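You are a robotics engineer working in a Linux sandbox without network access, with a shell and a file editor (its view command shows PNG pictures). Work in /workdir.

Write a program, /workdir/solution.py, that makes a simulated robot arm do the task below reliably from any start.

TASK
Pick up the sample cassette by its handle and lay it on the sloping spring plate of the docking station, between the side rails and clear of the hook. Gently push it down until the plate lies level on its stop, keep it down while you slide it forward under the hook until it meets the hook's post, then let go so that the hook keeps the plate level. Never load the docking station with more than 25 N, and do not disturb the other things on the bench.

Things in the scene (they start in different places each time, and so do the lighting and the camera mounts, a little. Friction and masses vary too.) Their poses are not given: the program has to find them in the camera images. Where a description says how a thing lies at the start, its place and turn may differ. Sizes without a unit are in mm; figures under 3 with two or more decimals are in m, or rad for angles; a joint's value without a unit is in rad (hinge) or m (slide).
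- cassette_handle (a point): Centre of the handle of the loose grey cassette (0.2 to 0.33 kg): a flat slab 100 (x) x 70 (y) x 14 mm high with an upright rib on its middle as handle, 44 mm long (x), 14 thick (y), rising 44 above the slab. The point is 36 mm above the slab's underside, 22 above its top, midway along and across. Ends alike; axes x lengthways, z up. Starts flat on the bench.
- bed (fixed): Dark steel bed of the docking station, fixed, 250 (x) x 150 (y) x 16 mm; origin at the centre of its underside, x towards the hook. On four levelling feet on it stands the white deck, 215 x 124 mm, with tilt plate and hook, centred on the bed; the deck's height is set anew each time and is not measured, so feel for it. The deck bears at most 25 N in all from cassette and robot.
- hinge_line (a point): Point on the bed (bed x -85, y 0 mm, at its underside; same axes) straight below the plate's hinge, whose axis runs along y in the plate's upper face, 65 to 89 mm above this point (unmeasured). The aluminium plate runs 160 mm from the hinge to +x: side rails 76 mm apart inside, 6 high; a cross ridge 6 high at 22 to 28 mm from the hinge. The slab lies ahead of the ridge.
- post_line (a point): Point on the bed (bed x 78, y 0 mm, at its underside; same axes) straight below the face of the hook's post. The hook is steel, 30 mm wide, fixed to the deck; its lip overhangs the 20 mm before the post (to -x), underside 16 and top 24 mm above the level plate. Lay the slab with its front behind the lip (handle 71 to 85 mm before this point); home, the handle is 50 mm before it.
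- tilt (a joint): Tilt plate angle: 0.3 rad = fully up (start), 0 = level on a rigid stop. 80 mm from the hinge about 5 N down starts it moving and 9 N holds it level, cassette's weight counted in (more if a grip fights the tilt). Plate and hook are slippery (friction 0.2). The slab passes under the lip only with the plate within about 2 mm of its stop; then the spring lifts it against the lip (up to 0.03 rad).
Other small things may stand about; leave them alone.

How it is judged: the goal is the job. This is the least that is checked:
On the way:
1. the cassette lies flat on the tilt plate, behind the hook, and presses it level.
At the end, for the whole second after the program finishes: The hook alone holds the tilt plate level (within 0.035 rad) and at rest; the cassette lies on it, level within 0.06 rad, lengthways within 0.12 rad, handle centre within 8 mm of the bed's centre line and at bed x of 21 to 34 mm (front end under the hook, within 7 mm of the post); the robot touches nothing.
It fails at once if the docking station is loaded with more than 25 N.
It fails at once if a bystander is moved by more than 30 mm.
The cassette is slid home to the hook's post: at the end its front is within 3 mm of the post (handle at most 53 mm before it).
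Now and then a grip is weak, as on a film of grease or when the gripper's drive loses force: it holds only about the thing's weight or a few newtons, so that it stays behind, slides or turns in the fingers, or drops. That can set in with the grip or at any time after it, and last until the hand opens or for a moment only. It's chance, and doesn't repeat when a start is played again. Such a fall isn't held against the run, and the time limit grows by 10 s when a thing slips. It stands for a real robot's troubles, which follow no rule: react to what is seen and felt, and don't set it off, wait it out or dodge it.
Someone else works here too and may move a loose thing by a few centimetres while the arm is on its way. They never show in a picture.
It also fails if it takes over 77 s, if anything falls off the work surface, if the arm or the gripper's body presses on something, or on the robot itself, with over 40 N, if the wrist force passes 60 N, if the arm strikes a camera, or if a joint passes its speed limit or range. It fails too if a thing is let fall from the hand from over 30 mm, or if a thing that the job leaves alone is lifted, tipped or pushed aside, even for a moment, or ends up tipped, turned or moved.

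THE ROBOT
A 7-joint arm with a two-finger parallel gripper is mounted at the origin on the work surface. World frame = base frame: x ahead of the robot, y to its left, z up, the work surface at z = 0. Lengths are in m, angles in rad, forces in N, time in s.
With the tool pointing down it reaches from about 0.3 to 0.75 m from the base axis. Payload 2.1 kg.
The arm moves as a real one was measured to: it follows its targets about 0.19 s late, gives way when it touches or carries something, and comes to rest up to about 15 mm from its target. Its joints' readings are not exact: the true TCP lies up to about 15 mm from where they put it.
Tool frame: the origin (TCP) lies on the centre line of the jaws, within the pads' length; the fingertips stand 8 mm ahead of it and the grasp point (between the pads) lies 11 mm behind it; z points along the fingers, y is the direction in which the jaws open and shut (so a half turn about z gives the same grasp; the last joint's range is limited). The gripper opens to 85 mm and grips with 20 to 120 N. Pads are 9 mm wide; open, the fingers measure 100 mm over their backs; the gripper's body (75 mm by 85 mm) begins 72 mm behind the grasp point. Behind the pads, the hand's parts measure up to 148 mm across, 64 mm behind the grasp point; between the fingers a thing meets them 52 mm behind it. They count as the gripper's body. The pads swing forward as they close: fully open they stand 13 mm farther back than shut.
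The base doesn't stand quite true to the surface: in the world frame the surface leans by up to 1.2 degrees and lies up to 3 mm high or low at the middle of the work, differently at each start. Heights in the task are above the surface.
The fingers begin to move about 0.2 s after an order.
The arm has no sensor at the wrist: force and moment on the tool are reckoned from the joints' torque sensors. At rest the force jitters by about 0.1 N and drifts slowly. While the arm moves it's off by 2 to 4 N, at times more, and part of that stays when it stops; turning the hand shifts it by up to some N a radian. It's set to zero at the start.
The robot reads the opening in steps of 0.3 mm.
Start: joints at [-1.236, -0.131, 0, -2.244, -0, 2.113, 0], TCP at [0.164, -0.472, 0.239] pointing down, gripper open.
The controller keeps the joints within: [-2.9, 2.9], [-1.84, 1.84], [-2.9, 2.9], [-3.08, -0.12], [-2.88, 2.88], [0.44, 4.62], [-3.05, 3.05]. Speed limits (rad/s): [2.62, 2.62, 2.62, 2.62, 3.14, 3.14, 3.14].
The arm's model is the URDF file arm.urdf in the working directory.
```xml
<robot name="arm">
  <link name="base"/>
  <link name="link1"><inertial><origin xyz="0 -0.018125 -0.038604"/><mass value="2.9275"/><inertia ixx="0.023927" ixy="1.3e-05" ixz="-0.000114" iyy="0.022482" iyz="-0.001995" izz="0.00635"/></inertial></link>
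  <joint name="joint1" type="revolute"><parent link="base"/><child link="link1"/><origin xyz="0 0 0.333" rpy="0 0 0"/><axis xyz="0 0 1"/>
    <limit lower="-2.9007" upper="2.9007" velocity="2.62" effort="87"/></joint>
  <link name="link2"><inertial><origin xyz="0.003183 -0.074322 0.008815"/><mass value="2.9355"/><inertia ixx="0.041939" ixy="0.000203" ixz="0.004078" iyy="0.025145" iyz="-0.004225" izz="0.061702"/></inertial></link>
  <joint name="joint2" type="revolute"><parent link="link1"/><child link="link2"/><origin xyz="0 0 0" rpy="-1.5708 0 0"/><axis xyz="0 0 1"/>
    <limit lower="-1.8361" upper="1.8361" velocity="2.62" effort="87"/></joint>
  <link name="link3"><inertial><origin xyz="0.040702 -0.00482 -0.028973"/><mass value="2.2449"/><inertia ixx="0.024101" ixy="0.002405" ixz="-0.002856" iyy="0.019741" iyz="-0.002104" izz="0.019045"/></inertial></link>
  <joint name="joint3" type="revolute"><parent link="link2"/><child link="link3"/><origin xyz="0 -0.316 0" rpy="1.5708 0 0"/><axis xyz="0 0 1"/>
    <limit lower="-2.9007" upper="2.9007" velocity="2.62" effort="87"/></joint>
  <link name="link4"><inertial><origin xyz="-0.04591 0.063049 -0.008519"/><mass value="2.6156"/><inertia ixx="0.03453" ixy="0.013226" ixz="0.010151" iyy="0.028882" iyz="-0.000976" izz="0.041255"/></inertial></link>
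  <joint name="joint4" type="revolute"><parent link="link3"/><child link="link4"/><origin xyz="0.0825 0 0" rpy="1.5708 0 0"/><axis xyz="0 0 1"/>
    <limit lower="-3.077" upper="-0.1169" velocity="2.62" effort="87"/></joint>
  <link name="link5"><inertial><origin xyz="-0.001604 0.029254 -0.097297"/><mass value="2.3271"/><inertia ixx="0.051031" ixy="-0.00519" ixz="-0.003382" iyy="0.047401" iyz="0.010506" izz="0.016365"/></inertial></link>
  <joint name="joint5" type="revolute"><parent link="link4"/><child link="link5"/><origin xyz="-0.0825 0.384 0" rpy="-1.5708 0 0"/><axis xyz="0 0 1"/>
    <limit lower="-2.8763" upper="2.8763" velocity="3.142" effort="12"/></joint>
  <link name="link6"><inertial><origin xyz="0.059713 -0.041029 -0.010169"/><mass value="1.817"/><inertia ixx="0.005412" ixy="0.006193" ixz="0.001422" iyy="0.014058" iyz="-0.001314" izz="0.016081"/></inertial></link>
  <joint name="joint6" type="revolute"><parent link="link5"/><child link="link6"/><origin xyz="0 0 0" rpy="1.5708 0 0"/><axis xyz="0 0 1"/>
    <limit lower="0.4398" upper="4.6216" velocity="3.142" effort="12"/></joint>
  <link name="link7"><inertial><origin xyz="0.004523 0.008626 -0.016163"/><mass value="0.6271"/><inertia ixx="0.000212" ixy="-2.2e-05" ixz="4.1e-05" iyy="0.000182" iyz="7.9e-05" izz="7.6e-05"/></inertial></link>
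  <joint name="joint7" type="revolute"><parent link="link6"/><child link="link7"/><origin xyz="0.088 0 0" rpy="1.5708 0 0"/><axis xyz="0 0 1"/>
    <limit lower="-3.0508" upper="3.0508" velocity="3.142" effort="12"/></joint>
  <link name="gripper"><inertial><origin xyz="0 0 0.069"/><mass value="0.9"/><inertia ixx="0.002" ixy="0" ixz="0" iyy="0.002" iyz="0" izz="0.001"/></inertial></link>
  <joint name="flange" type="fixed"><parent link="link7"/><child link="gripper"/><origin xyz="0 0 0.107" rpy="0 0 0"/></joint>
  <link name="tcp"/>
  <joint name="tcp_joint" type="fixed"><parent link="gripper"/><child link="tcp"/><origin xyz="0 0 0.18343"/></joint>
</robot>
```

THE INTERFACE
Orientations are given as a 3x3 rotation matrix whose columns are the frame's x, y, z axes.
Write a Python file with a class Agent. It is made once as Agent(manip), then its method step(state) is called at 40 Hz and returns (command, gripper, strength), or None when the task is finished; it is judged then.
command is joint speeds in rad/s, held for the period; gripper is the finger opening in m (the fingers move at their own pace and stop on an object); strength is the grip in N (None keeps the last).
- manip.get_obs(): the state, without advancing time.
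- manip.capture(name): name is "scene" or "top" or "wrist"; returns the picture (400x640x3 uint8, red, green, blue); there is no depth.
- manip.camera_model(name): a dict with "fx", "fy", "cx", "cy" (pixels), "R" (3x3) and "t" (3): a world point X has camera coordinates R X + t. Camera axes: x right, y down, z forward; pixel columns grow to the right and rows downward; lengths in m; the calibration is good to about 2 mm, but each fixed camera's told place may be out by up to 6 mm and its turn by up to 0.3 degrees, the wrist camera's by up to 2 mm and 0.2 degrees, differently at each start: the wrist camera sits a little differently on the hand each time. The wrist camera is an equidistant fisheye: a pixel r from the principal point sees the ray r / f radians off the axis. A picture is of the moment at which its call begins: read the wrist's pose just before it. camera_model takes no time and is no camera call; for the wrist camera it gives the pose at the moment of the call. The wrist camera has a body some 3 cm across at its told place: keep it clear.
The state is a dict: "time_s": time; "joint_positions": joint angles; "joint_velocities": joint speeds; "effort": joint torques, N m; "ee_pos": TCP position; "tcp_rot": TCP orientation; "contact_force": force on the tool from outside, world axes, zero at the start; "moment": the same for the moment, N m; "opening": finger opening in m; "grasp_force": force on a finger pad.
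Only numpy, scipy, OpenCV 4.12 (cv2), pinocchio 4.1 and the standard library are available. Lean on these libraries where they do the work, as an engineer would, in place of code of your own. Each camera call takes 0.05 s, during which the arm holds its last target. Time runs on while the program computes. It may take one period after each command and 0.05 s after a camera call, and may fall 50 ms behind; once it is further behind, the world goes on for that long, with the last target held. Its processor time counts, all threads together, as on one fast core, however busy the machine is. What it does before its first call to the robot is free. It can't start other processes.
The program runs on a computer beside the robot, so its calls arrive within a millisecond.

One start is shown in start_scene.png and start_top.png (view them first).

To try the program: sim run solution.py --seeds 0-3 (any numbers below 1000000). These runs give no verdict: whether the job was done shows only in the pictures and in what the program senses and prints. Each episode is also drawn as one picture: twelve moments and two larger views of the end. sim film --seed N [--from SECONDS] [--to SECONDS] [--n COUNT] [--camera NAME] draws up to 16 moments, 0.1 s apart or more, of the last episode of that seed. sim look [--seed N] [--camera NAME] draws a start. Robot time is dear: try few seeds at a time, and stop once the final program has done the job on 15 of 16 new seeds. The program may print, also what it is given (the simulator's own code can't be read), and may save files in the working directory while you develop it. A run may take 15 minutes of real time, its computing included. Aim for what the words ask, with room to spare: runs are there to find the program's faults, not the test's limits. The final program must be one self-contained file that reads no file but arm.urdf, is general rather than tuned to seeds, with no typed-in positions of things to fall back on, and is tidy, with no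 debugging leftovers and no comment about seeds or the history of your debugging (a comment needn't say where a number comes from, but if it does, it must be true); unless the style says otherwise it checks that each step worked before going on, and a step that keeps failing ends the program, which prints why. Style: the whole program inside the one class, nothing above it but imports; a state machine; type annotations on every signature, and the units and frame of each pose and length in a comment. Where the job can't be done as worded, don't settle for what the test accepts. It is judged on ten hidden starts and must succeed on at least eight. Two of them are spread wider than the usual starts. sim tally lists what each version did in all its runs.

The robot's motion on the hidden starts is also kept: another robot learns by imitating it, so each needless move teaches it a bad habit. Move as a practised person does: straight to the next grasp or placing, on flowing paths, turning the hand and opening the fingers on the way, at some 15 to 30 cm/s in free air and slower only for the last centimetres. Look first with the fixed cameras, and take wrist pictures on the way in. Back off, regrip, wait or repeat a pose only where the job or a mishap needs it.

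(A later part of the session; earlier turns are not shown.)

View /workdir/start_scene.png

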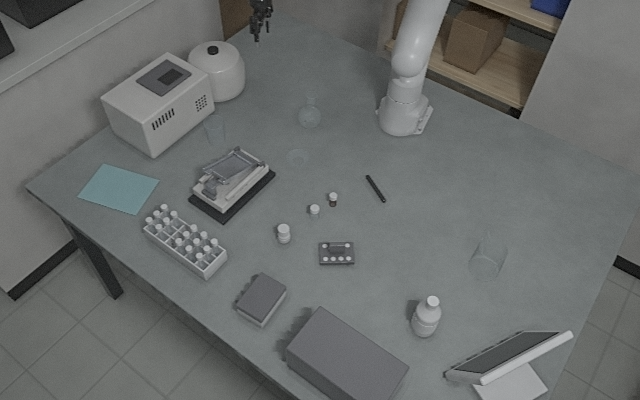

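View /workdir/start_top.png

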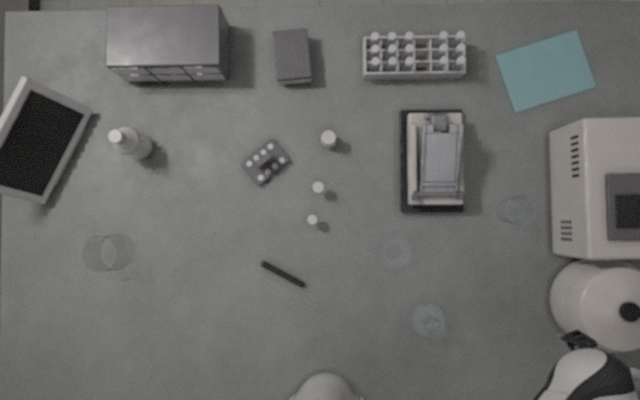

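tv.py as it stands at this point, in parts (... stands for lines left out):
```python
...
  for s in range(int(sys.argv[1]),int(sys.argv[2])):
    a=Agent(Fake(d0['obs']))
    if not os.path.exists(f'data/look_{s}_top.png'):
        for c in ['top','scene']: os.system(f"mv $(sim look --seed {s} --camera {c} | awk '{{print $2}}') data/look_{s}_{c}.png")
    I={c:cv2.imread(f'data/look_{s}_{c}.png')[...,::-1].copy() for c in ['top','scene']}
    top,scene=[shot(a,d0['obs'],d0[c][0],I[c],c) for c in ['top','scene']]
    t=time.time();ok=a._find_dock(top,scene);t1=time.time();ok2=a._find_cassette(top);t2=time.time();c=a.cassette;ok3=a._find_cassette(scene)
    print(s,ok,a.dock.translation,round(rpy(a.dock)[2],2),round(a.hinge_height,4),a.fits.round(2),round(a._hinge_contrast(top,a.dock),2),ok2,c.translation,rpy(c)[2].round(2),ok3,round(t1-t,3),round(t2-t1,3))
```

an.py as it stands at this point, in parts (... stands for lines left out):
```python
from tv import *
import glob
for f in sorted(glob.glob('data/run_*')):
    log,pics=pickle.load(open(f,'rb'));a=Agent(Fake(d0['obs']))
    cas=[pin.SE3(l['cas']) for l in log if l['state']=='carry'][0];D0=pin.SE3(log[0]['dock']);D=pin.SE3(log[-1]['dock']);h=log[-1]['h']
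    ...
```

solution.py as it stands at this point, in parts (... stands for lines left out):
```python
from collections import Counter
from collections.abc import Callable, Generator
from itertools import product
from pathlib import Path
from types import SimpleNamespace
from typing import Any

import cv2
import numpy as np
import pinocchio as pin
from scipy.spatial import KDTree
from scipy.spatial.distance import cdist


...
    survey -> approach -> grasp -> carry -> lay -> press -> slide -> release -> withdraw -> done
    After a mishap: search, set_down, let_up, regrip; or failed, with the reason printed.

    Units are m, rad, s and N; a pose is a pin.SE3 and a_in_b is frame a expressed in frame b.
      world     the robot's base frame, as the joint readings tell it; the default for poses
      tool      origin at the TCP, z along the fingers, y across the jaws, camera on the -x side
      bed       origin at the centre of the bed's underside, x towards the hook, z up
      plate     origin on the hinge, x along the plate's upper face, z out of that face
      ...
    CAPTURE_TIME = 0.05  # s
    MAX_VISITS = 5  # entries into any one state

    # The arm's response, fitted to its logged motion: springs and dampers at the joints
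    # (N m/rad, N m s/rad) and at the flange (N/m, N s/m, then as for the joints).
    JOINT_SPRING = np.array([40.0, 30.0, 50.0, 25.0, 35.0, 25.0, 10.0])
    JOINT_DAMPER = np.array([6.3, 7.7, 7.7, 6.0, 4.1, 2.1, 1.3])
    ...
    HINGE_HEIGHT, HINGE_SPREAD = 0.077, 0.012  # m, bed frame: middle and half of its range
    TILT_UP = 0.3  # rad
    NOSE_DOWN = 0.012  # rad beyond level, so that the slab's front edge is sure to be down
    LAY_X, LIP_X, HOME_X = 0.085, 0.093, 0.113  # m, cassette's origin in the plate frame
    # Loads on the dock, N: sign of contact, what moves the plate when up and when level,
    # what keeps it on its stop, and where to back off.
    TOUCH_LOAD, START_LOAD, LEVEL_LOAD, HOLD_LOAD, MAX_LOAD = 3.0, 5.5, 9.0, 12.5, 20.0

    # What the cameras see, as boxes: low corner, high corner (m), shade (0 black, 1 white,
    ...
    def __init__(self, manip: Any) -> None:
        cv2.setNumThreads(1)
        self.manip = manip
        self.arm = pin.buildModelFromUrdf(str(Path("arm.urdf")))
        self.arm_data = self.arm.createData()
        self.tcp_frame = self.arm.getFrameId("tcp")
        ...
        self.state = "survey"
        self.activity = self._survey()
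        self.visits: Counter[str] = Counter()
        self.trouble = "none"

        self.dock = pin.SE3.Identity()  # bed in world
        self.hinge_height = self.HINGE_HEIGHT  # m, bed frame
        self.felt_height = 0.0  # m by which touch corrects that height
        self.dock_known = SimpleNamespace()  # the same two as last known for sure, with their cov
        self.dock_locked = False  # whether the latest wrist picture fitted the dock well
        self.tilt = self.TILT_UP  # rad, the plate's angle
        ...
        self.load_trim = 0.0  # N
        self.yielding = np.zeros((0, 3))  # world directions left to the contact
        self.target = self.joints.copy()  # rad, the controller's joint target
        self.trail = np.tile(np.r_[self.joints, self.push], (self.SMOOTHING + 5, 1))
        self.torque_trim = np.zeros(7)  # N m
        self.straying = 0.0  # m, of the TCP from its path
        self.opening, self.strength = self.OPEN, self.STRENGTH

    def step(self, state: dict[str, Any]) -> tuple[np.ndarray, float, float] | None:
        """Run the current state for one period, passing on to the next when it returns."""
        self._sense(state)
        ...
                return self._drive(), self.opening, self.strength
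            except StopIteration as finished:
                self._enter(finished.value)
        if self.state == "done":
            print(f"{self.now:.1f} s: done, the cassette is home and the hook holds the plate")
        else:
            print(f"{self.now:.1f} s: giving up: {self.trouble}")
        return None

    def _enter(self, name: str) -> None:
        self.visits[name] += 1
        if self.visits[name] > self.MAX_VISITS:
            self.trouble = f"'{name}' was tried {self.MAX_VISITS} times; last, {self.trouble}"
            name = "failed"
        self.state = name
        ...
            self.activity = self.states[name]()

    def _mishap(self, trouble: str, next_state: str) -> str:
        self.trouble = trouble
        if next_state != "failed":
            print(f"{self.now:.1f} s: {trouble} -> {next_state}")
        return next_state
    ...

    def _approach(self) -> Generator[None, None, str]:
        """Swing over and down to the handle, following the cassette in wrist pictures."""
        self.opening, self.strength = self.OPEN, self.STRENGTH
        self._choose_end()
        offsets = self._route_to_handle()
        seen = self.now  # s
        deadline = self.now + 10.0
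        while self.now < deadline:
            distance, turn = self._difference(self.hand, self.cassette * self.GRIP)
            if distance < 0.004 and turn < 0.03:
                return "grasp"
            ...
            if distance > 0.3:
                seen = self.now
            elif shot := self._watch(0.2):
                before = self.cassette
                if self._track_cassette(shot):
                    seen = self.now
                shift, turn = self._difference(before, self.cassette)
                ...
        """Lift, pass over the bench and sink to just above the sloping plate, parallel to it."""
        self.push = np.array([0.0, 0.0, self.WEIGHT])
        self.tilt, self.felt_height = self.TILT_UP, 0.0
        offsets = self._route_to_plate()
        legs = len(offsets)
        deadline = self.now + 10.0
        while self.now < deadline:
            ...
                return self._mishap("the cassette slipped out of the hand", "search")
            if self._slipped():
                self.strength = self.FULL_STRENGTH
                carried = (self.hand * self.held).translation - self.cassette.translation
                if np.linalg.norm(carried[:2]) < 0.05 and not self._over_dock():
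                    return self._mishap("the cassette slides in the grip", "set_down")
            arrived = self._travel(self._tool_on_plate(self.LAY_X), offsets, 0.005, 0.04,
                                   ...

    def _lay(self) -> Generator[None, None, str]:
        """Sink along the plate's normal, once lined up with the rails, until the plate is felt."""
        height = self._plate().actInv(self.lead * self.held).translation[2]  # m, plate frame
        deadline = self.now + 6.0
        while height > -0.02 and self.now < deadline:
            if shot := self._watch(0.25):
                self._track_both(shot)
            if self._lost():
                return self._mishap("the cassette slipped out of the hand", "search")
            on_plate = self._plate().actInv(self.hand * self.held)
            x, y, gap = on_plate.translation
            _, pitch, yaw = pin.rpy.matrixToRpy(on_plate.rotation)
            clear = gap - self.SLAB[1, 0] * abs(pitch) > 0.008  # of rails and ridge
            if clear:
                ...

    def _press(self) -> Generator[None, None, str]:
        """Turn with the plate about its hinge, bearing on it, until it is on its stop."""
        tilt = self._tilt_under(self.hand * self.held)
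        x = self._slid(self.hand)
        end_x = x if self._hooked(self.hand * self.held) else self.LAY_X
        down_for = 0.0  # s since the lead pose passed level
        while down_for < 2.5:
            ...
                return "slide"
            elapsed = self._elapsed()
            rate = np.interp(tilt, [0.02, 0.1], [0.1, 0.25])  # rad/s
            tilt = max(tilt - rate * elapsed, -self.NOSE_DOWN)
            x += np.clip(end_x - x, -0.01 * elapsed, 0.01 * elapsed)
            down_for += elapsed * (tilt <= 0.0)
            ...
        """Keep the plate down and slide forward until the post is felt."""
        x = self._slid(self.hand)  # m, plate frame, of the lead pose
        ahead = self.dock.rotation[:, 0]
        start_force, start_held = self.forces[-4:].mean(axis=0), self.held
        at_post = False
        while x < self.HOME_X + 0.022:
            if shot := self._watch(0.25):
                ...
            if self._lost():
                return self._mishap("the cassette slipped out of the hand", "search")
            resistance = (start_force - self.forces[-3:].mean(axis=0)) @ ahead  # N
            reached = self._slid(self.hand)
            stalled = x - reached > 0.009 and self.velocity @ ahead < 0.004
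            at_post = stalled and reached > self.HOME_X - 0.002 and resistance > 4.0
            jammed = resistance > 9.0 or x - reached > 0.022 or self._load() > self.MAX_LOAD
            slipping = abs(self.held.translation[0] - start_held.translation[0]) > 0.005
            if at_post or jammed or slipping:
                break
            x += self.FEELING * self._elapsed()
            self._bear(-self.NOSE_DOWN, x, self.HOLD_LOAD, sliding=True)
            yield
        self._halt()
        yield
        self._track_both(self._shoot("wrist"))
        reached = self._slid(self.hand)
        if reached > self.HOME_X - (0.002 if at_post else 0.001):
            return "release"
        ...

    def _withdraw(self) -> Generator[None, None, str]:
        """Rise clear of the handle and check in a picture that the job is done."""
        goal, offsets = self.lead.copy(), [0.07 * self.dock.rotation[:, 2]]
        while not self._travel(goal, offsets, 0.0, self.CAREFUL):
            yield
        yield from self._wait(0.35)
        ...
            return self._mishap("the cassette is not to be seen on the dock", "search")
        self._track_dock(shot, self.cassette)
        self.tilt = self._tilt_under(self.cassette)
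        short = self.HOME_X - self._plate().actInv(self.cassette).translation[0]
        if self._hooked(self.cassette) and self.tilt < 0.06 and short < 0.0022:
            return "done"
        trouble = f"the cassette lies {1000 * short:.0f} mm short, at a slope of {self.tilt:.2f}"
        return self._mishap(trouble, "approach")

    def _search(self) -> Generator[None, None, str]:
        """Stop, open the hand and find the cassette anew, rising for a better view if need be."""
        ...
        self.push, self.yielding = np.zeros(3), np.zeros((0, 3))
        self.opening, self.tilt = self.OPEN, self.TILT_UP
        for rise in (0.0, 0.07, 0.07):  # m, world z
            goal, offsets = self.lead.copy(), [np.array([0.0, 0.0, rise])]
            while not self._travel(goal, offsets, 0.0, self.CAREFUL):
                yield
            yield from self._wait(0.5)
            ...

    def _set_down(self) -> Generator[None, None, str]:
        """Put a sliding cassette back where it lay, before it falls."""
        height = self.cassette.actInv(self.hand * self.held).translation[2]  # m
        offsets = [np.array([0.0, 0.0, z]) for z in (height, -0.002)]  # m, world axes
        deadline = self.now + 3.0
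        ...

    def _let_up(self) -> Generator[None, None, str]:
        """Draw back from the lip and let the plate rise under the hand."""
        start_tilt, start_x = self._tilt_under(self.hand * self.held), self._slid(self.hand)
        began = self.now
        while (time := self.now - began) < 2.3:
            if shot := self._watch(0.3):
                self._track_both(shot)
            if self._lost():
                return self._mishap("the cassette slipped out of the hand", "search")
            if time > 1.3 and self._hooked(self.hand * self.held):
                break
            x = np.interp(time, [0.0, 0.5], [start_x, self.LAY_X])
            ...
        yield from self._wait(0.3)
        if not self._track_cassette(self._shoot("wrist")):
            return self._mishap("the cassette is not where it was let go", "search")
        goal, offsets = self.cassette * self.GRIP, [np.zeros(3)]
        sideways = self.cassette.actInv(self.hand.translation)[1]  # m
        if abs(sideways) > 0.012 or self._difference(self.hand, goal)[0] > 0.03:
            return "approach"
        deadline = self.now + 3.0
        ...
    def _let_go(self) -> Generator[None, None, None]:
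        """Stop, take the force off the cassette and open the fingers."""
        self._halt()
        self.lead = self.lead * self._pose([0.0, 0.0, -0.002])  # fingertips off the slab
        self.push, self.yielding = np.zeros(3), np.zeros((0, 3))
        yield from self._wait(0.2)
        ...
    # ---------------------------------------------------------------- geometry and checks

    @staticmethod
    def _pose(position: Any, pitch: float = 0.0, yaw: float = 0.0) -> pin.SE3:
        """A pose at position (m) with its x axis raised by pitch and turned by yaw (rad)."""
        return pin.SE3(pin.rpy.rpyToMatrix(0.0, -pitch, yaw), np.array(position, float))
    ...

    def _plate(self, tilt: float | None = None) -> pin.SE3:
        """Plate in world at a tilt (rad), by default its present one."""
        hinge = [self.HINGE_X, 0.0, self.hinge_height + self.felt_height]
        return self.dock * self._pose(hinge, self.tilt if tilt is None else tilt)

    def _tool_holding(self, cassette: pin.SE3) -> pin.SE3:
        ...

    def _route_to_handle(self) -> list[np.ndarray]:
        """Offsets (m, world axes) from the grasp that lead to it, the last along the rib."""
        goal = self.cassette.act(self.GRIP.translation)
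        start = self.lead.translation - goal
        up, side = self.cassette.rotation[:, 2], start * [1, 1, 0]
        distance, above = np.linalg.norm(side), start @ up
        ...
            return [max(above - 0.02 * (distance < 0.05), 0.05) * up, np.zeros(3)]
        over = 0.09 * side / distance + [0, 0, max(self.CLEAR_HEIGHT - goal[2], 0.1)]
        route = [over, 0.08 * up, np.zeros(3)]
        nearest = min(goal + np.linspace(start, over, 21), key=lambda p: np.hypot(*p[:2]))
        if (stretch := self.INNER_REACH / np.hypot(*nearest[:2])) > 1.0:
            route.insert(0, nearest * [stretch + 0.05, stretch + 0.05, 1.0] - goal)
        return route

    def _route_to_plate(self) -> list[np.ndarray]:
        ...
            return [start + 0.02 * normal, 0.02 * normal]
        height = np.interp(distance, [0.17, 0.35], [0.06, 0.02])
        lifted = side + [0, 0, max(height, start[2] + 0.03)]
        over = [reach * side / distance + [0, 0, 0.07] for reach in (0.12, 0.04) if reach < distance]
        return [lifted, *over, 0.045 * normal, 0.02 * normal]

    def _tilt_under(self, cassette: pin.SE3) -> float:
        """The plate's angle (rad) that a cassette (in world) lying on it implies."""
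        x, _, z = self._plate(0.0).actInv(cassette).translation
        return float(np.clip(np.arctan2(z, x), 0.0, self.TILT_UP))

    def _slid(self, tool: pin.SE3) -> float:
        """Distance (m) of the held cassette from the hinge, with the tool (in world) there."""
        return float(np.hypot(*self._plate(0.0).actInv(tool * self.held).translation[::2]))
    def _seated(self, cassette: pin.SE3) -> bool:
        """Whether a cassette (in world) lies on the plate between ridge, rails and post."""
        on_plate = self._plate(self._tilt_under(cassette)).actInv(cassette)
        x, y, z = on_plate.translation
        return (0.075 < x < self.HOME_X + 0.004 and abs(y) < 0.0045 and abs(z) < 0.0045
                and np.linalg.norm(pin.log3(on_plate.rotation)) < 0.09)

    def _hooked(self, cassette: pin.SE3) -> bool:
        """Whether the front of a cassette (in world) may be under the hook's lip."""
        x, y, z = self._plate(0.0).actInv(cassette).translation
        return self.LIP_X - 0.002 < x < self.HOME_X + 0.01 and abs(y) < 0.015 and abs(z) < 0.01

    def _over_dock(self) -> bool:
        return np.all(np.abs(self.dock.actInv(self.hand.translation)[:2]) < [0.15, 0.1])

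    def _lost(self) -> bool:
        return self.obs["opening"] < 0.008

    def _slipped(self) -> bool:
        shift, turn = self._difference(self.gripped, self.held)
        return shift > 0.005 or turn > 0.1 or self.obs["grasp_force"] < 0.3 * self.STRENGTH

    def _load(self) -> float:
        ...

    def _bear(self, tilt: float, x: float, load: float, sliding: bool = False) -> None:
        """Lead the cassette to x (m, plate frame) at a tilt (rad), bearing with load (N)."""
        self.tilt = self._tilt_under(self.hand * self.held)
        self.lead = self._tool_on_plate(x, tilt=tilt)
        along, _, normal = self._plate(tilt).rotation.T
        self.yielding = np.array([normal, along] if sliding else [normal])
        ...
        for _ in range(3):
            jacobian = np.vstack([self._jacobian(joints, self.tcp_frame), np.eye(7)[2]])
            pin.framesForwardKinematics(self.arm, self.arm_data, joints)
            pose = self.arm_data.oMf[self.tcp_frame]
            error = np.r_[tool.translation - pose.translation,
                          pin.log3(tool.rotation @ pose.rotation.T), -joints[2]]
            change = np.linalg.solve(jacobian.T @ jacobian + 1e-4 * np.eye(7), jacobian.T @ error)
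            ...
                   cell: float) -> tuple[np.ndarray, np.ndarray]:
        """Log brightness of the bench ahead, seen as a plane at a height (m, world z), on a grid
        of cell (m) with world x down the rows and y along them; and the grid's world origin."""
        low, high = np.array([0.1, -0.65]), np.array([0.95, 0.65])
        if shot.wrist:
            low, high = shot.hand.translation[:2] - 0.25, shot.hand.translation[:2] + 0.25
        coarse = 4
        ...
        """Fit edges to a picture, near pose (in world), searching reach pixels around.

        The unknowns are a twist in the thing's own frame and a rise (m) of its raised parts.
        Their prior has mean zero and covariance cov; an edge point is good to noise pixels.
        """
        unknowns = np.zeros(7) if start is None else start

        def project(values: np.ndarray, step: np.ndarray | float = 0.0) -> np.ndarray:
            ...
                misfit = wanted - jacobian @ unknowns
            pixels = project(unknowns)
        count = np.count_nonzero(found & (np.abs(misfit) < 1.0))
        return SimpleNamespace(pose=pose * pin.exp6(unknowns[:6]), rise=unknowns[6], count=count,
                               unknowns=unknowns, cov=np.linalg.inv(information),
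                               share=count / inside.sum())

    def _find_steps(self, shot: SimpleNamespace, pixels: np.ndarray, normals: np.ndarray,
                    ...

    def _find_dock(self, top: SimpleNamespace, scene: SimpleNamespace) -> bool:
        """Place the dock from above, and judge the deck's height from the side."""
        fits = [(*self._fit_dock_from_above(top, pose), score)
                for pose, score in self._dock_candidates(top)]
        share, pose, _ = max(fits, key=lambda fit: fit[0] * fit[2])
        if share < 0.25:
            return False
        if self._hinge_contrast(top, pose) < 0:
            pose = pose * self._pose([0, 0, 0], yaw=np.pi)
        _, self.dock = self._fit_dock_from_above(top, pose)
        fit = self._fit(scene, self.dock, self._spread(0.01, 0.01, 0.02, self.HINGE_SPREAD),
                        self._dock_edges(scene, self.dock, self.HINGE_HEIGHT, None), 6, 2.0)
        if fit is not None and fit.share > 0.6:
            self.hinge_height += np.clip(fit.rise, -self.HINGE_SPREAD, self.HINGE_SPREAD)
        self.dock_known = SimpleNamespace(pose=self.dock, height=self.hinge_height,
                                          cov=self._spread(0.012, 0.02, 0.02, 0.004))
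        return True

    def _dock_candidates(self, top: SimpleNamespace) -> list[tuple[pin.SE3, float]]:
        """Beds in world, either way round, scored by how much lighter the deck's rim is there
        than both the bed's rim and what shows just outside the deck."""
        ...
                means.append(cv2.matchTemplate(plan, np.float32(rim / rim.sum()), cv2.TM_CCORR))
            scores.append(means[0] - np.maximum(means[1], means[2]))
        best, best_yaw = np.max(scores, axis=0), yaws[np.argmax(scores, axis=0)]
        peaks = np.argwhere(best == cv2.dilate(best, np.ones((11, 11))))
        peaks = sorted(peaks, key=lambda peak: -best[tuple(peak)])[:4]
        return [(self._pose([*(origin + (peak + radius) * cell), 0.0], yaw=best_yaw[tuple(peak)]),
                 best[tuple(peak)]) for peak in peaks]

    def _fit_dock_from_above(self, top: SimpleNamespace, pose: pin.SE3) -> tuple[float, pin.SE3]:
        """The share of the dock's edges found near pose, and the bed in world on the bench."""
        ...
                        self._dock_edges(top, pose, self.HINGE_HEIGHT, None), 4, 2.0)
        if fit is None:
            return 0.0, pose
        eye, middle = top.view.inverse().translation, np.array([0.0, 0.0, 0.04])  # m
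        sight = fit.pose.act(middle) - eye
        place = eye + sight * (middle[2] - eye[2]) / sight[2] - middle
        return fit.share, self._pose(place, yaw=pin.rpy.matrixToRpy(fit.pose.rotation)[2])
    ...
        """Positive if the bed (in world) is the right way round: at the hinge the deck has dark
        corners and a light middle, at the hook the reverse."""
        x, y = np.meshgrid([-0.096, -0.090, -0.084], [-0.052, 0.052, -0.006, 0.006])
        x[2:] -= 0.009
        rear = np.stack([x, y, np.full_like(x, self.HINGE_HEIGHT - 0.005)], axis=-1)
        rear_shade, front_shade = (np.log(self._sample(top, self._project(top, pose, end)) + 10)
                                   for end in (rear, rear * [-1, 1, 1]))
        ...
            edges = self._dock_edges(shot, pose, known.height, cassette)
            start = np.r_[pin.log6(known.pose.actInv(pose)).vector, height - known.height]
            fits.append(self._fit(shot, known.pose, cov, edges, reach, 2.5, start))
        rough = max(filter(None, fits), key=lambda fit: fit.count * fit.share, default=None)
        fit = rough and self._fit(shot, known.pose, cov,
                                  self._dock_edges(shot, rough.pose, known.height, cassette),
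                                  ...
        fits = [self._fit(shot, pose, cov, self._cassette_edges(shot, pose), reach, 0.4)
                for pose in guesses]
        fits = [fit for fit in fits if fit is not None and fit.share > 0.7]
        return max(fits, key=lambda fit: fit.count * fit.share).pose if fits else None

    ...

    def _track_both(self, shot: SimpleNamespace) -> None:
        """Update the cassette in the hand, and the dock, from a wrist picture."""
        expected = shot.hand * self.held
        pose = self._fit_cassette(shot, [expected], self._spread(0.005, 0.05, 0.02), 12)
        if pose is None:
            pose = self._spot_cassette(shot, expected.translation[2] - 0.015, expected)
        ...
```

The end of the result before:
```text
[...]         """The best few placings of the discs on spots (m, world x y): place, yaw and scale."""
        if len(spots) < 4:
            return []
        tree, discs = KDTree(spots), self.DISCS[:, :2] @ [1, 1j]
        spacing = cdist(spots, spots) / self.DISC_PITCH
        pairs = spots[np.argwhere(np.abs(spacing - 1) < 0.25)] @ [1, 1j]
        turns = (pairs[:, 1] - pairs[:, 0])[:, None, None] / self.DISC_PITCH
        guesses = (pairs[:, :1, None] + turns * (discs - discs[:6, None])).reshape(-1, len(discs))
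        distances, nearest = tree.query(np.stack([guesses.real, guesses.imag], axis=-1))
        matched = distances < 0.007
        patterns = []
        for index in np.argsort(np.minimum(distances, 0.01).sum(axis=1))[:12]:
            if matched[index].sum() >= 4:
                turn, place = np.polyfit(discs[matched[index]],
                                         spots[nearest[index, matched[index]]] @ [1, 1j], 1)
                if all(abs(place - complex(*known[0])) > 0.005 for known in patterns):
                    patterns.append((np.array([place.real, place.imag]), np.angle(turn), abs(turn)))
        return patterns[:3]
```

```bash
cd /workdir; python3 - <<'E'
s=open('solution.py').read()
def rep(a,b,n=1):
    global s
    assert s.count(a)==n,(s.count(a),a); s=s.replace(a,b)
rep("from pathlib import Path\n","from operator import attrgetter\n")
rep('str(Path("arm.urdf"))','"arm.urdf"')
rep("import pinocchio as pin\n","import pinocchio as pin\nfrom numpy.typing import ArrayLike\n")
rep("position: Any,","position: ArrayLike,")
rep("""    Units are m, rad, s and N; a pose is a pin.SE3 and a_in_b is frame a expressed in frame b.
      world     the robot's base frame, as the joint readings tell it; the default for poses
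""","""    Units are m, rad, s and N throughout. A pose is a pin.SE3 (m); "a in b" is frame a
    expressed in frame b. The frames:
      world     the robot's base frame, as the joint readings tell it
""")
rep("""    # The arm's response, fitted to its logged motion: springs and dampers at the joints
    # (N m/rad, N m s/rad) and at the flange (N/m, N s/m, then as for the joints).""","""    # A model of how the arm follows its target: springs and dampers at the joints
    # (N m/rad, N m s/rad) and at the flange (three in N/m, N s/m, three as for the joints).""")
rep("    LAY_X, LIP_X, HOME_X = 0.085, 0.093, 0.113  # m, cassette's origin in the plate frame\n","    # The cassette's x in the plate frame (m) as laid, with its front at the lip, and at the post.\n    LAY_X, LIP_X, HOME_X = 0.085, 0.093, 0.113\n")
rep("9.0, 12.5, 20.0","9.0, 12.0, 19.0")
rep("self.dock_known = SimpleNamespace()  # the same two as last known for sure, with their cov","self.dock_known = SimpleNamespace()  # bed in world, hinge height (m) and cov, as trusted")
rep("        self.trail = np.tile(","        # The latest lead poses as joints (rad), each with its push (N, world axes).\n        self.trail = np.tile(")
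rep("self.opening, self.strength = self.OPEN, self.STRENGTH\n\n    def step","self.opening, self.strength = self.OPEN, self.STRENGTH  # m, N\n\n    def step")
rep('''        if self.state == "done":
            print(f"{self.now:.1f} s: done, the cassette is home and the hook holds the plate")
        else:
            print(f"{self.now:.1f} s: giving up: {self.trouble}")
''','''        print(f"{self.now:.1f} s: {self.state}: {self.finding}")
''')
rep('''        self.trouble = "none"\n''','''        self.finding = ""  # the latest mishap, or the outcome\n''')
rep('''self.trouble = f"'{name}' was tried {self.MAX_VISITS} times; last, {self.trouble}"''','''self.finding = f"'{name}' was tried {self.MAX_VISITS} times; last, {self.finding}"''')
rep("        self.trouble = trouble\n","        self.finding = trouble\n")
rep('''        short = self.HOME_X - self._plate().actInv(self.cassette).translation[0]
        if self._hooked(self.cassette) and self.tilt < 0.06 and short < 0.0022:
            return "done"
        trouble = f"the cassette lies {1000 * short:.0f} mm short, at a slope of {self.tilt:.2f}"
        return self._mishap(trouble, "approach")
''','''        x, y, _ = self._plate().actInv(self.cassette).translation  # m, plate frame
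        self.finding = (f"the cassette lies {1000 * (self.HOME_X - x):.1f} mm from the post and "
                        f"{1000 * y:.1f} mm off centre, the plate at {self.tilt:.3f} rad")
        if self._hooked(self.cassette) and self.tilt < 0.06 and x > self.HOME_X - 0.0022:
            return "done"
        return self._mishap(self.finding, "approach")
''')
rep("            stalled = x - reached > 0.009 and self.velocity @ ahead < 0.004\n","            stalled = self.velocity @ ahead < 0.004\n")
rep("if time > 1.3 and self._hooked(self.hand * self.held):","if time > 1.5 and self.tilt < 0.04:  # the lip holds it down")
rep("-self.NOSE_DOWN)","self._end_tilt())");rep("self._bear(-self.NOSE_DOWN,","self._bear(self._end_tilt(),")
rep("    def _slid(self",'''    def _end_tilt(self) -> float:
        """The cassette's angle (rad) for the slide: nose down, and more so after a jam."""
        return -self.NOSE_DOWN * min(1 + self.visits["let_up"], 3)

    def _slid(self''')
# lambdas
rep('''        nearest = min(goal + np.linspace(start, over, 21), key=lambda p: np.hypot(*p[:2]))
        if (stretch := self.INNER_REACH / np.hypot(*nearest[:2])) > 1.0:
            route.insert(0, nearest * [stretch + 0.05, stretch + 0.05, 1.0] - goal)
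''','''        line = goal + np.linspace(start, over, 21)  # m, world
        radii = np.hypot(line[:, 0], line[:, 1])  # m from the base axis
        if radii.min() < self.INNER_REACH:
            stretch = 1.05 * self.INNER_REACH / radii.min()
            route.insert(0, line[radii.argmin()] * [stretch, stretch, 1.0] - goal)
''')
rep('''        fits = [(*self._fit_dock_from_above(top, pose), score)
                for pose, score in self._dock_candidates(top)]
        share, pose, _ = max(fits, key=lambda fit: fit[0] * fit[2])
        if share < 0.25:
            return False
''','''        poses, scores = self._dock_candidates(top)
        shares, poses = zip(*(self._fit_dock_from_above(top, pose) for pose in poses))
        best = np.argmax(scores * shares)
        if shares[best] < 0.25:
            return False
        pose = poses[best]  # bed in world
''')
rep("-> list[tuple[pin.SE3, float]]:","-> tuple[list[pin.SE3], np.ndarray]:")
rep('''        peaks = np.argwhere(best == cv2.dilate(best, np.ones((11, 11))))
        peaks = sorted(peaks, key=lambda peak: -best[tuple(peak)])[:4]
        return [(self._pose([*(origin + (peak + radius) * cell), 0.0], yaw=best_yaw[tuple(peak)]),
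                 best[tuple(peak)]) for peak in peaks]
''','''        peaks = best == cv2.dilate(best, np.ones((11, 11)))
        places = origin + (np.argwhere(peaks) + radius) * cell  # m, world x y
        order = np.argsort(-best[peaks])[:4]
        poses = [self._pose([*places[i], 0.0], yaw=best_yaw[peaks][i]) for i in order]
        return poses, best[peaks][order]
''')
rep("key=lambda fit: fit.count * fit.share",'key=attrgetter("merit")',2)
rep('''rise=unknowns[6], count=count,
                               unknowns=unknowns, cov=np.linalg.inv(information),
                               share=count / inside.sum())''','''rise=unknowns[6],
                               unknowns=unknowns, cov=np.linalg.inv(information),
                               share=count / inside.sum(), merit=count**2 / inside.sum())''')
rep('''an edge point is good to noise pixels.
''','''an edge point is good to noise pixels.
        The result has the fitted pose (in world) and the share of edge points that agree.
''')
rep("self.hinge_height += np.clip(fit.rise, -self.HINGE_SPREAD, self.HINGE_SPREAD)","rise = np.clip(fit.rise, -self.HINGE_SPREAD, self.HINGE_SPREAD)  # m\n            self.hinge_height = self.HINGE_HEIGHT + rise")
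rep('''        over = [reach * side / distance + [0, 0, 0.07] for reach in (0.12, 0.04) if reach < distance]''','''        over = [away * side / distance + [0, 0, 0.07] for away in (0.12, 0.04) if away < distance]''')
# units and frames
rep("distance, turn = self._difference(self.hand, self.cassette * self.GRIP)","distance, turn = self._difference(self.hand, self.cassette * self.GRIP)  # m, rad")
rep("                before = self.cassette\n","                before = self.cassette  # cassette in world\n")
rep("        offsets = self._route_to_handle()\n","        offsets = self._route_to_handle()  # m, world axes\n")
rep("        offsets = self._route_to_plate()\n","        offsets = self._route_to_plate()  # m, world axes\n")
rep("                carried = (self.hand * self.held).translation - self.cassette.translation\n                if np.linalg.norm(carried[:2]) < 0.05","                carried, _ = self._difference(self.cassette, self.hand * self.held)\n                if XX < 0.05")
rep("                carried, _ = self._difference(self.cassette, self.hand * self.held)\n                if XX < 0.05","                carried = self.cassette.actInv(self.hand.translation)  # m, from where it lay\n                if np.linalg.norm(carried[:2]) < 0.05")
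rep("            on_plate = self._plate().actInv(self.hand * self.held)\n            x, y, gap = on_plate.translation\n","            on_plate = self._plate().actInv(self.hand * self.held)  # cassette in plate\n            x, y, gap = on_plate.translation  # m\n")
rep("        tilt = self._tilt_under(self.hand * self.held)\n        x = self._slid(self.hand)\n","        tilt = self._tilt_under(self.hand * self.held)  # rad, of the lead pose\n        x = self._slid(self.hand)  # m, plate frame, of the lead pose\n")
rep("        start_force, start_held = self.forces[-4:].mean(axis=0), self.held\n","        start_force = self.forces[-4:].mean(axis=0)  # N, world axes\n        start_held = self.held  # cassette in tool\n")
rep("reached = self._slid(self.hand)\n","reached = self._slid(self.hand)  # m, plate frame\n",2)
rep("        goal, offsets = self.lead.copy(), [0.07 * self.dock.rotation[:, 2]]\n","        goal = self.lead.copy()  # tool in world\n        offsets = [0.07 * self.dock.rotation[:, 2]]  # m, world axes\n")
rep("goal, offsets = self.lead.copy(), [np.array([0.0, 0.0, rise])]\n","goal, offsets = self.lead.copy(), [np.array([0.0, 0.0, rise])]  # tool in world\n")
rep("translation[2]  # m\n        offsets","translation[2]  # m above its place\n        offsets")
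rep("        start_tilt, start_x = self._tilt_under(self.hand * self.held), self._slid(self.hand)\n","        start_tilt = self._tilt_under(self.hand * self.held)  # rad\n        start_x = self._slid(self.hand)  # m, plate frame\n")
rep("goal, offsets = self.cassette * self.GRIP, [np.zeros(3)]\n","goal, offsets = self.cassette * self.GRIP, [np.zeros(3)]  # tool in world\n")
rep("self.hand.translation)[1]  # m\n","self.hand.translation)[1]  # m, cassette frame\n")
rep("-0.002])  # fingertips off the slab","-0.002])  # m, tool frame: off the slab")
rep("hinge = [self.HINGE_X, 0.0, self.hinge_height + self.felt_height]\n","hinge = [self.HINGE_X, 0.0, self.hinge_height + self.felt_height]  # m, bed frame\n")
rep("goal = self.cassette.act(self.GRIP.translation)\n","goal = self.cassette.act(self.GRIP.translation)  # m, world\n")
rep("x, _, z = self._plate(0.0).actInv(cassette).translation\n","x, _, z = self._plate(0.0).actInv(cassette).translation  # m, level plate's frame\n")
rep("x, y, z = self._plate(0.0).actInv(cassette).translation\n","x, y, z = self._plate(0.0).actInv(cassette).translation  # m, level plate's frame\n")
rep("        x, y, z = on_plate.translation\n","        x, y, z = on_plate.translation  # m, plate frame\n")
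rep("    def _over_dock(self) -> bool:\n",'    def _over_dock(self) -> bool:\n        """Whether the TCP is over the bed or its margin (m, bed frame)."""\n')
rep("    def _lost(self) -> bool:\n",'    def _lost(self) -> bool:\n        """Whether the fingers have closed further (m) than the rib would let them."""\n')
rep("    def _slipped(self) -> bool:\n",'    def _slipped(self) -> bool:\n        """Whether the cassette has moved in the hand (m, rad) or the grip lacks force."""\n')
rep("            pose = self.arm_data.oMf[self.tcp_frame]\n","            pose = self.arm_data.oMf[self.tcp_frame]  # tool in world\n")
rep("        expected = shot.hand * self.held\n","        expected = shot.hand * self.held  # cassette in world\n")
rep("        x[2:] -= 0.009\n","        x[2:] -= 0.009  # m, bed frame: two spots on the hinge blocks, two behind the hinge\n")
rep("np.array([0.1, -0.65]), np.array([0.95, 0.65])\n","np.array([0.1, -0.65]), np.array([0.95, 0.65])  # m, world x y\n")
rep("np.array([0.0, 0.0, 0.04])  # m\n","np.array([0.0, 0.0, 0.04])  # m, world; bed\n")
open('solution.py','w').write(s)
s=open('tv.py').read().replace("a.fits.round(2),","");open('tv.py','w').write(s)
E
awk 'length>100{print FILENAME": "FNR": "length}' solution.py; grep -n lambda solution.py; python3 tv.py 0 340 | awk '{print $2}' | sort | uniq -c; python3 kin.py | tail -2
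python3 - <<'E'
from tv import *
import glob
a=Agent(Fake(d0['obs']));print(a._disc_patterns(np.array([[0,0],[1,0],[0,1],[1,1.]])))
# margin of the dock fit in close views, over every logged run
for f in sorted(glob.glob('data/run_*')):
    log,pics=pickle.load(open(f,'rb'));S=[];Cs=[]
    for p in pics:
        if p['state'] in('lay','press','slide'):
            l=log[min(p['i'],len(log)-1)];sh=shot(a,p['obs'],p['cam'],p['img']);a.tilt=l['tilt'];D=pin.SE3(l['dock']);C=sh.hand*pin.SE3(l['held'])
            S.append(a._fit(sh,D,a._spread(.002,.005,.005),a._dock_edges(sh,D,l['h'],C),2,2.5).share);c=a._fit(sh,C,a._spread(.005,.05,.02),a._cassette_edges(sh,C),2,.4);Cs.append(c.share)
    print(f[9:-4],round(min(S),2),round(min(Cs),2),end=' | ')
E
sed -n '/def _plan_view/,/def _fit(self/p' solution.py
```

```text
solution.py: 759: 101
solution.py: 810: 101
    340 True
err,qd,q7,-clear,t1,t2 [ 0.      1.9496  2.4906 -0.0305  4.575   3.875 ] [ 0.      0.9633  0.945  -0.0396  3.525   2.875 ]
err,qd,q7,-clear,t1,t2 [ 0.1925  2.0376  2.5794 -0.016   5.05    4.525 ] [ 0.      1.0365  1.1407 -0.0395  3.5125  3.025 ]
[]
389_286_21236 0.82 0.97 | 448_-235_22311 0.78 1.0 | 448_264_20645 0.7 0.98 | 480_174_21436 0.85 1.0 | 482_177_20892 0.34 0.99 | 482_177_21234 0.68 0.98 | 488_296_22338 0.72 0.97 | 523_-145_21356 0.77 0.97 | 531_91_21465 0.73 1.0 | 532_-278_20645 0.8 0.94 | 532_-278_20890 0.8 0.97 | 537_187_21405 0.55 0.97 | 553_342_20954 0.74 0.95 | 556_-138_21269 0.77 0.92 | 564_-132_20892 0.71 1.0 | 564_-132_21234 0.71 1.0 | 565_225_21269 0.83 0.94 | 567_-206_21236 0.74 1.0 | 595_-202_22261 0.67 0.92 | 612_185_21268 0.81 0.98 | 624_-100_21270 0.79 0.97 |     def _plan_view(self, shot: SimpleNamespace, height: float,
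                   cell: float) -> tuple[np.ndarray, np.ndarray]:
        """Log brightness of the bench ahead, seen as a plane at a height (m, world z), on a grid
        of cell (m) with world x down the rows and y along them; and the grid's world origin."""
        low, high = np.array([0.1, -0.65]), np.array([0.95, 0.65])  # m, world x y
        if shot.wrist:
            low, high = shot.hand.translation[:2] - 0.25, shot.hand.translation[:2] + 0.25
        coarse = 4
        axes = [np.arange(a, b, coarse * cell) + (coarse - 1) / 2 * cell for a, b in zip(low, high)]
        grid = np.stack(np.meshgrid(*axes, [height], indexing="ij"), axis=-1)[:, :, 0]
        pixels = self._project(shot, pin.SE3.Identity(), grid).astype(np.float32)
        pixels = cv2.resize(pixels, None, fx=coarse, fy=coarse, interpolation=cv2.INTER_LINEAR)
        return np.log(self._sample(shot, pixels) + 10.0), low

    # ---------------------------------------------------------------- models and fitting

    def _hand_boxes(self, shot: SimpleNamespace) -> list[tuple]:
        """What of the hand hides things from the wrist camera: (pose in world, low, high, shade)."""
        if not shot.wrist:
            return []
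        inner = self.obs["opening"] / 2 - 0.001  # m, tool frame
        outer = inner + 0.014
        return [(shot.hand, (-0.008, inner, -0.04), (0.008, outer, 0.009), np.nan),
                (shot.hand, (-0.008, -outer, -0.04), (0.008, -inner, 0.009), np.nan),
                (shot.hand, (-0.016, -0.08, -0.12), (0.04, 0.08, -0.04), np.nan)]

    def _shades(self, shot: SimpleNamespace, boxes: list[tuple], points: np.ndarray) -> np.ndarray:
        """Shade of the first box that the camera sees towards each point (m, world)."""
        eye = shot.view.inverse().translation
        rays = points - eye
        nearest = np.full(points.shape[:-1], np.inf)
        shades = np.full(points.shape[:-1], self.BENCH_SHADE)
        for pose, low, high, shade in boxes:
            slopes = np.moveaxis(rays @ pose.rotation, -1, 0) + 1e-12
            origin = pose.actInv(eye)
            near, far = ((np.array(c) - origin)[:, None, None] / slopes for c in (low, high))
            entry = np.minimum(near, far).max(axis=0)
            hit = (entry < np.maximum(near, far).min(axis=0)) & (entry < nearest) & (entry > 0)
            nearest[hit], shades[hit] = entry[hit], shade
        return shades

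    def _disc_edges(self) -> tuple[np.ndarray, np.ndarray]:
        """Points (m, cassette frame) around the white discs, and their tangents."""
        angles = np.linspace(0, 2 * np.pi, 16, endpoint=False)
        radial = np.c_[np.cos(angles), np.sin(angles), np.zeros_like(angles)]
        points = (self.DISCS[:, None] + self.DISC_RADIUS * radial).reshape(-1, 3)
        return points, np.tile(np.cross([0, 0, 1], radial), (len(self.DISCS), 1))

    def _cassette_edges(self, shot: SimpleNamespace, pose: pin.SE3) -> SimpleNamespace:
        """The discs' rims that show with the cassette at pose (in world)."""
        points, tangents = self.disc_edges
        boxes = [(pose, *self.SLAB, 0.3), (pose, *self.RIB, np.nan), *self._hand_boxes(shot)]
        inward = np.cross([0, 0, 1], tangents)
        probes = points + np.array([-0.0015, 0.0015])[:, None, None] * inward
        shows = np.all(self._shades(shot, boxes, self._apply(pose, probes)) == 0.3, axis=0)
        return SimpleNamespace(points=points[shows], tangents=tangents[shows],
                               brighter=inward[shows], rises=np.zeros((shows.sum(), 3)))

    def _dock_edges(self, shot: SimpleNamespace, pose: pin.SE3, hinge_height: float,
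                    cassette: pin.SE3 | None) -> SimpleNamespace:
        """The dock's outlines that show between a light and a dark shade, in the bed frame."""
        rise = np.array([0.0, 0.0, hinge_height])
        parts = [self.BED_BOX] + [(rise + a, rise + b, shade) for a, b, shade in self.DECK_BOXES]
        points, tangents, rises = [], [], []
        for index, (low, high, shade) in enumerate(parts):
            for axis, side, level in product((0, 1), (low, high), (low, high)):
                if np.isfinite(shade):
                    spacing = min(0.007, (high[axis] - low[axis]) / 4)
                    stops = np.arange(low[axis] + 0.7 * spacing, high[axis] - 0.6 * spacing, spacing)
                    line = np.tile([side[0], side[1], level[2]], (len(stops), 1))
                    line[:, axis] = stops
                    points.append(line)
                    tangents.append(np.tile(np.eye(3)[axis], (len(stops), 1)))
                    rises.append(np.tile([0.0, 0.0, index > 0], (len(stops), 1)))
        points, tangents, rises = map(np.concatenate, (points, tangents, rises))

        plate = pose * self._pose([self.HINGE_X, 0.0, hinge_height], self.tilt)
        boxes = [(pose, *part) for part in parts] + [(plate, *self.PLATE_BOX)]
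        boxes += self._hand_boxes(shot)
        if cassette is not None:
            boxes += [(cassette, *(self.SLAB + [[-0.002], [0.002]]), np.nan)]
        rays = points - pose.actInv(shot.view.inverse().translation)
        across = np.cross(rays, tangents)
        across /= np.linalg.norm(across, axis=1, keepdims=True)
        pixel = np.linalg.norm(rays, axis=1, keepdims=True) / shot.focal[0]  # m
        probes = points + np.array([-2.0, -0.02, 0.02, 2.0])[:, None, None] * pixel * across
        far_left, left, right, far_right = self._shades(shot, boxes, self._apply(pose, probes))
        shows = (np.abs(right - left) > 0.3) & (left == far_left) & (right == far_right)
        brighter = across * np.sign(right - left)[:, None]
        return SimpleNamespace(points=points[shows], tangents=tangents[shows],
                               brighter=brighter[shows], rises=rises[shows])

    def _best_shift(self, shot: SimpleNamespace, pixels: np.ndarray, normals: np.ndarray,
                    reach: int) -> np.ndarray:
        """The shift (pixels) within reach that lays most edges on steps in brightness."""
        shifts = np.array(list(product(range(-reach, reach + 1, 2), repeat=2)), np.float32)
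        stride = 1 + len(pixels) // 150
        light, dark = (self._sample(shot, shifts[:, None] + (pixels + side * normals)[::stride])
                       for side in (2.0, -2.0))
        return shifts[np.clip((light - dark) / (light + dark + 20), 0, 0.2).sum(axis=1).argmax()]

    def _fit(self, shot: SimpleNamespace, pose: pin.SE3, cov: np.ndarray, edges: SimpleNamespace,
```

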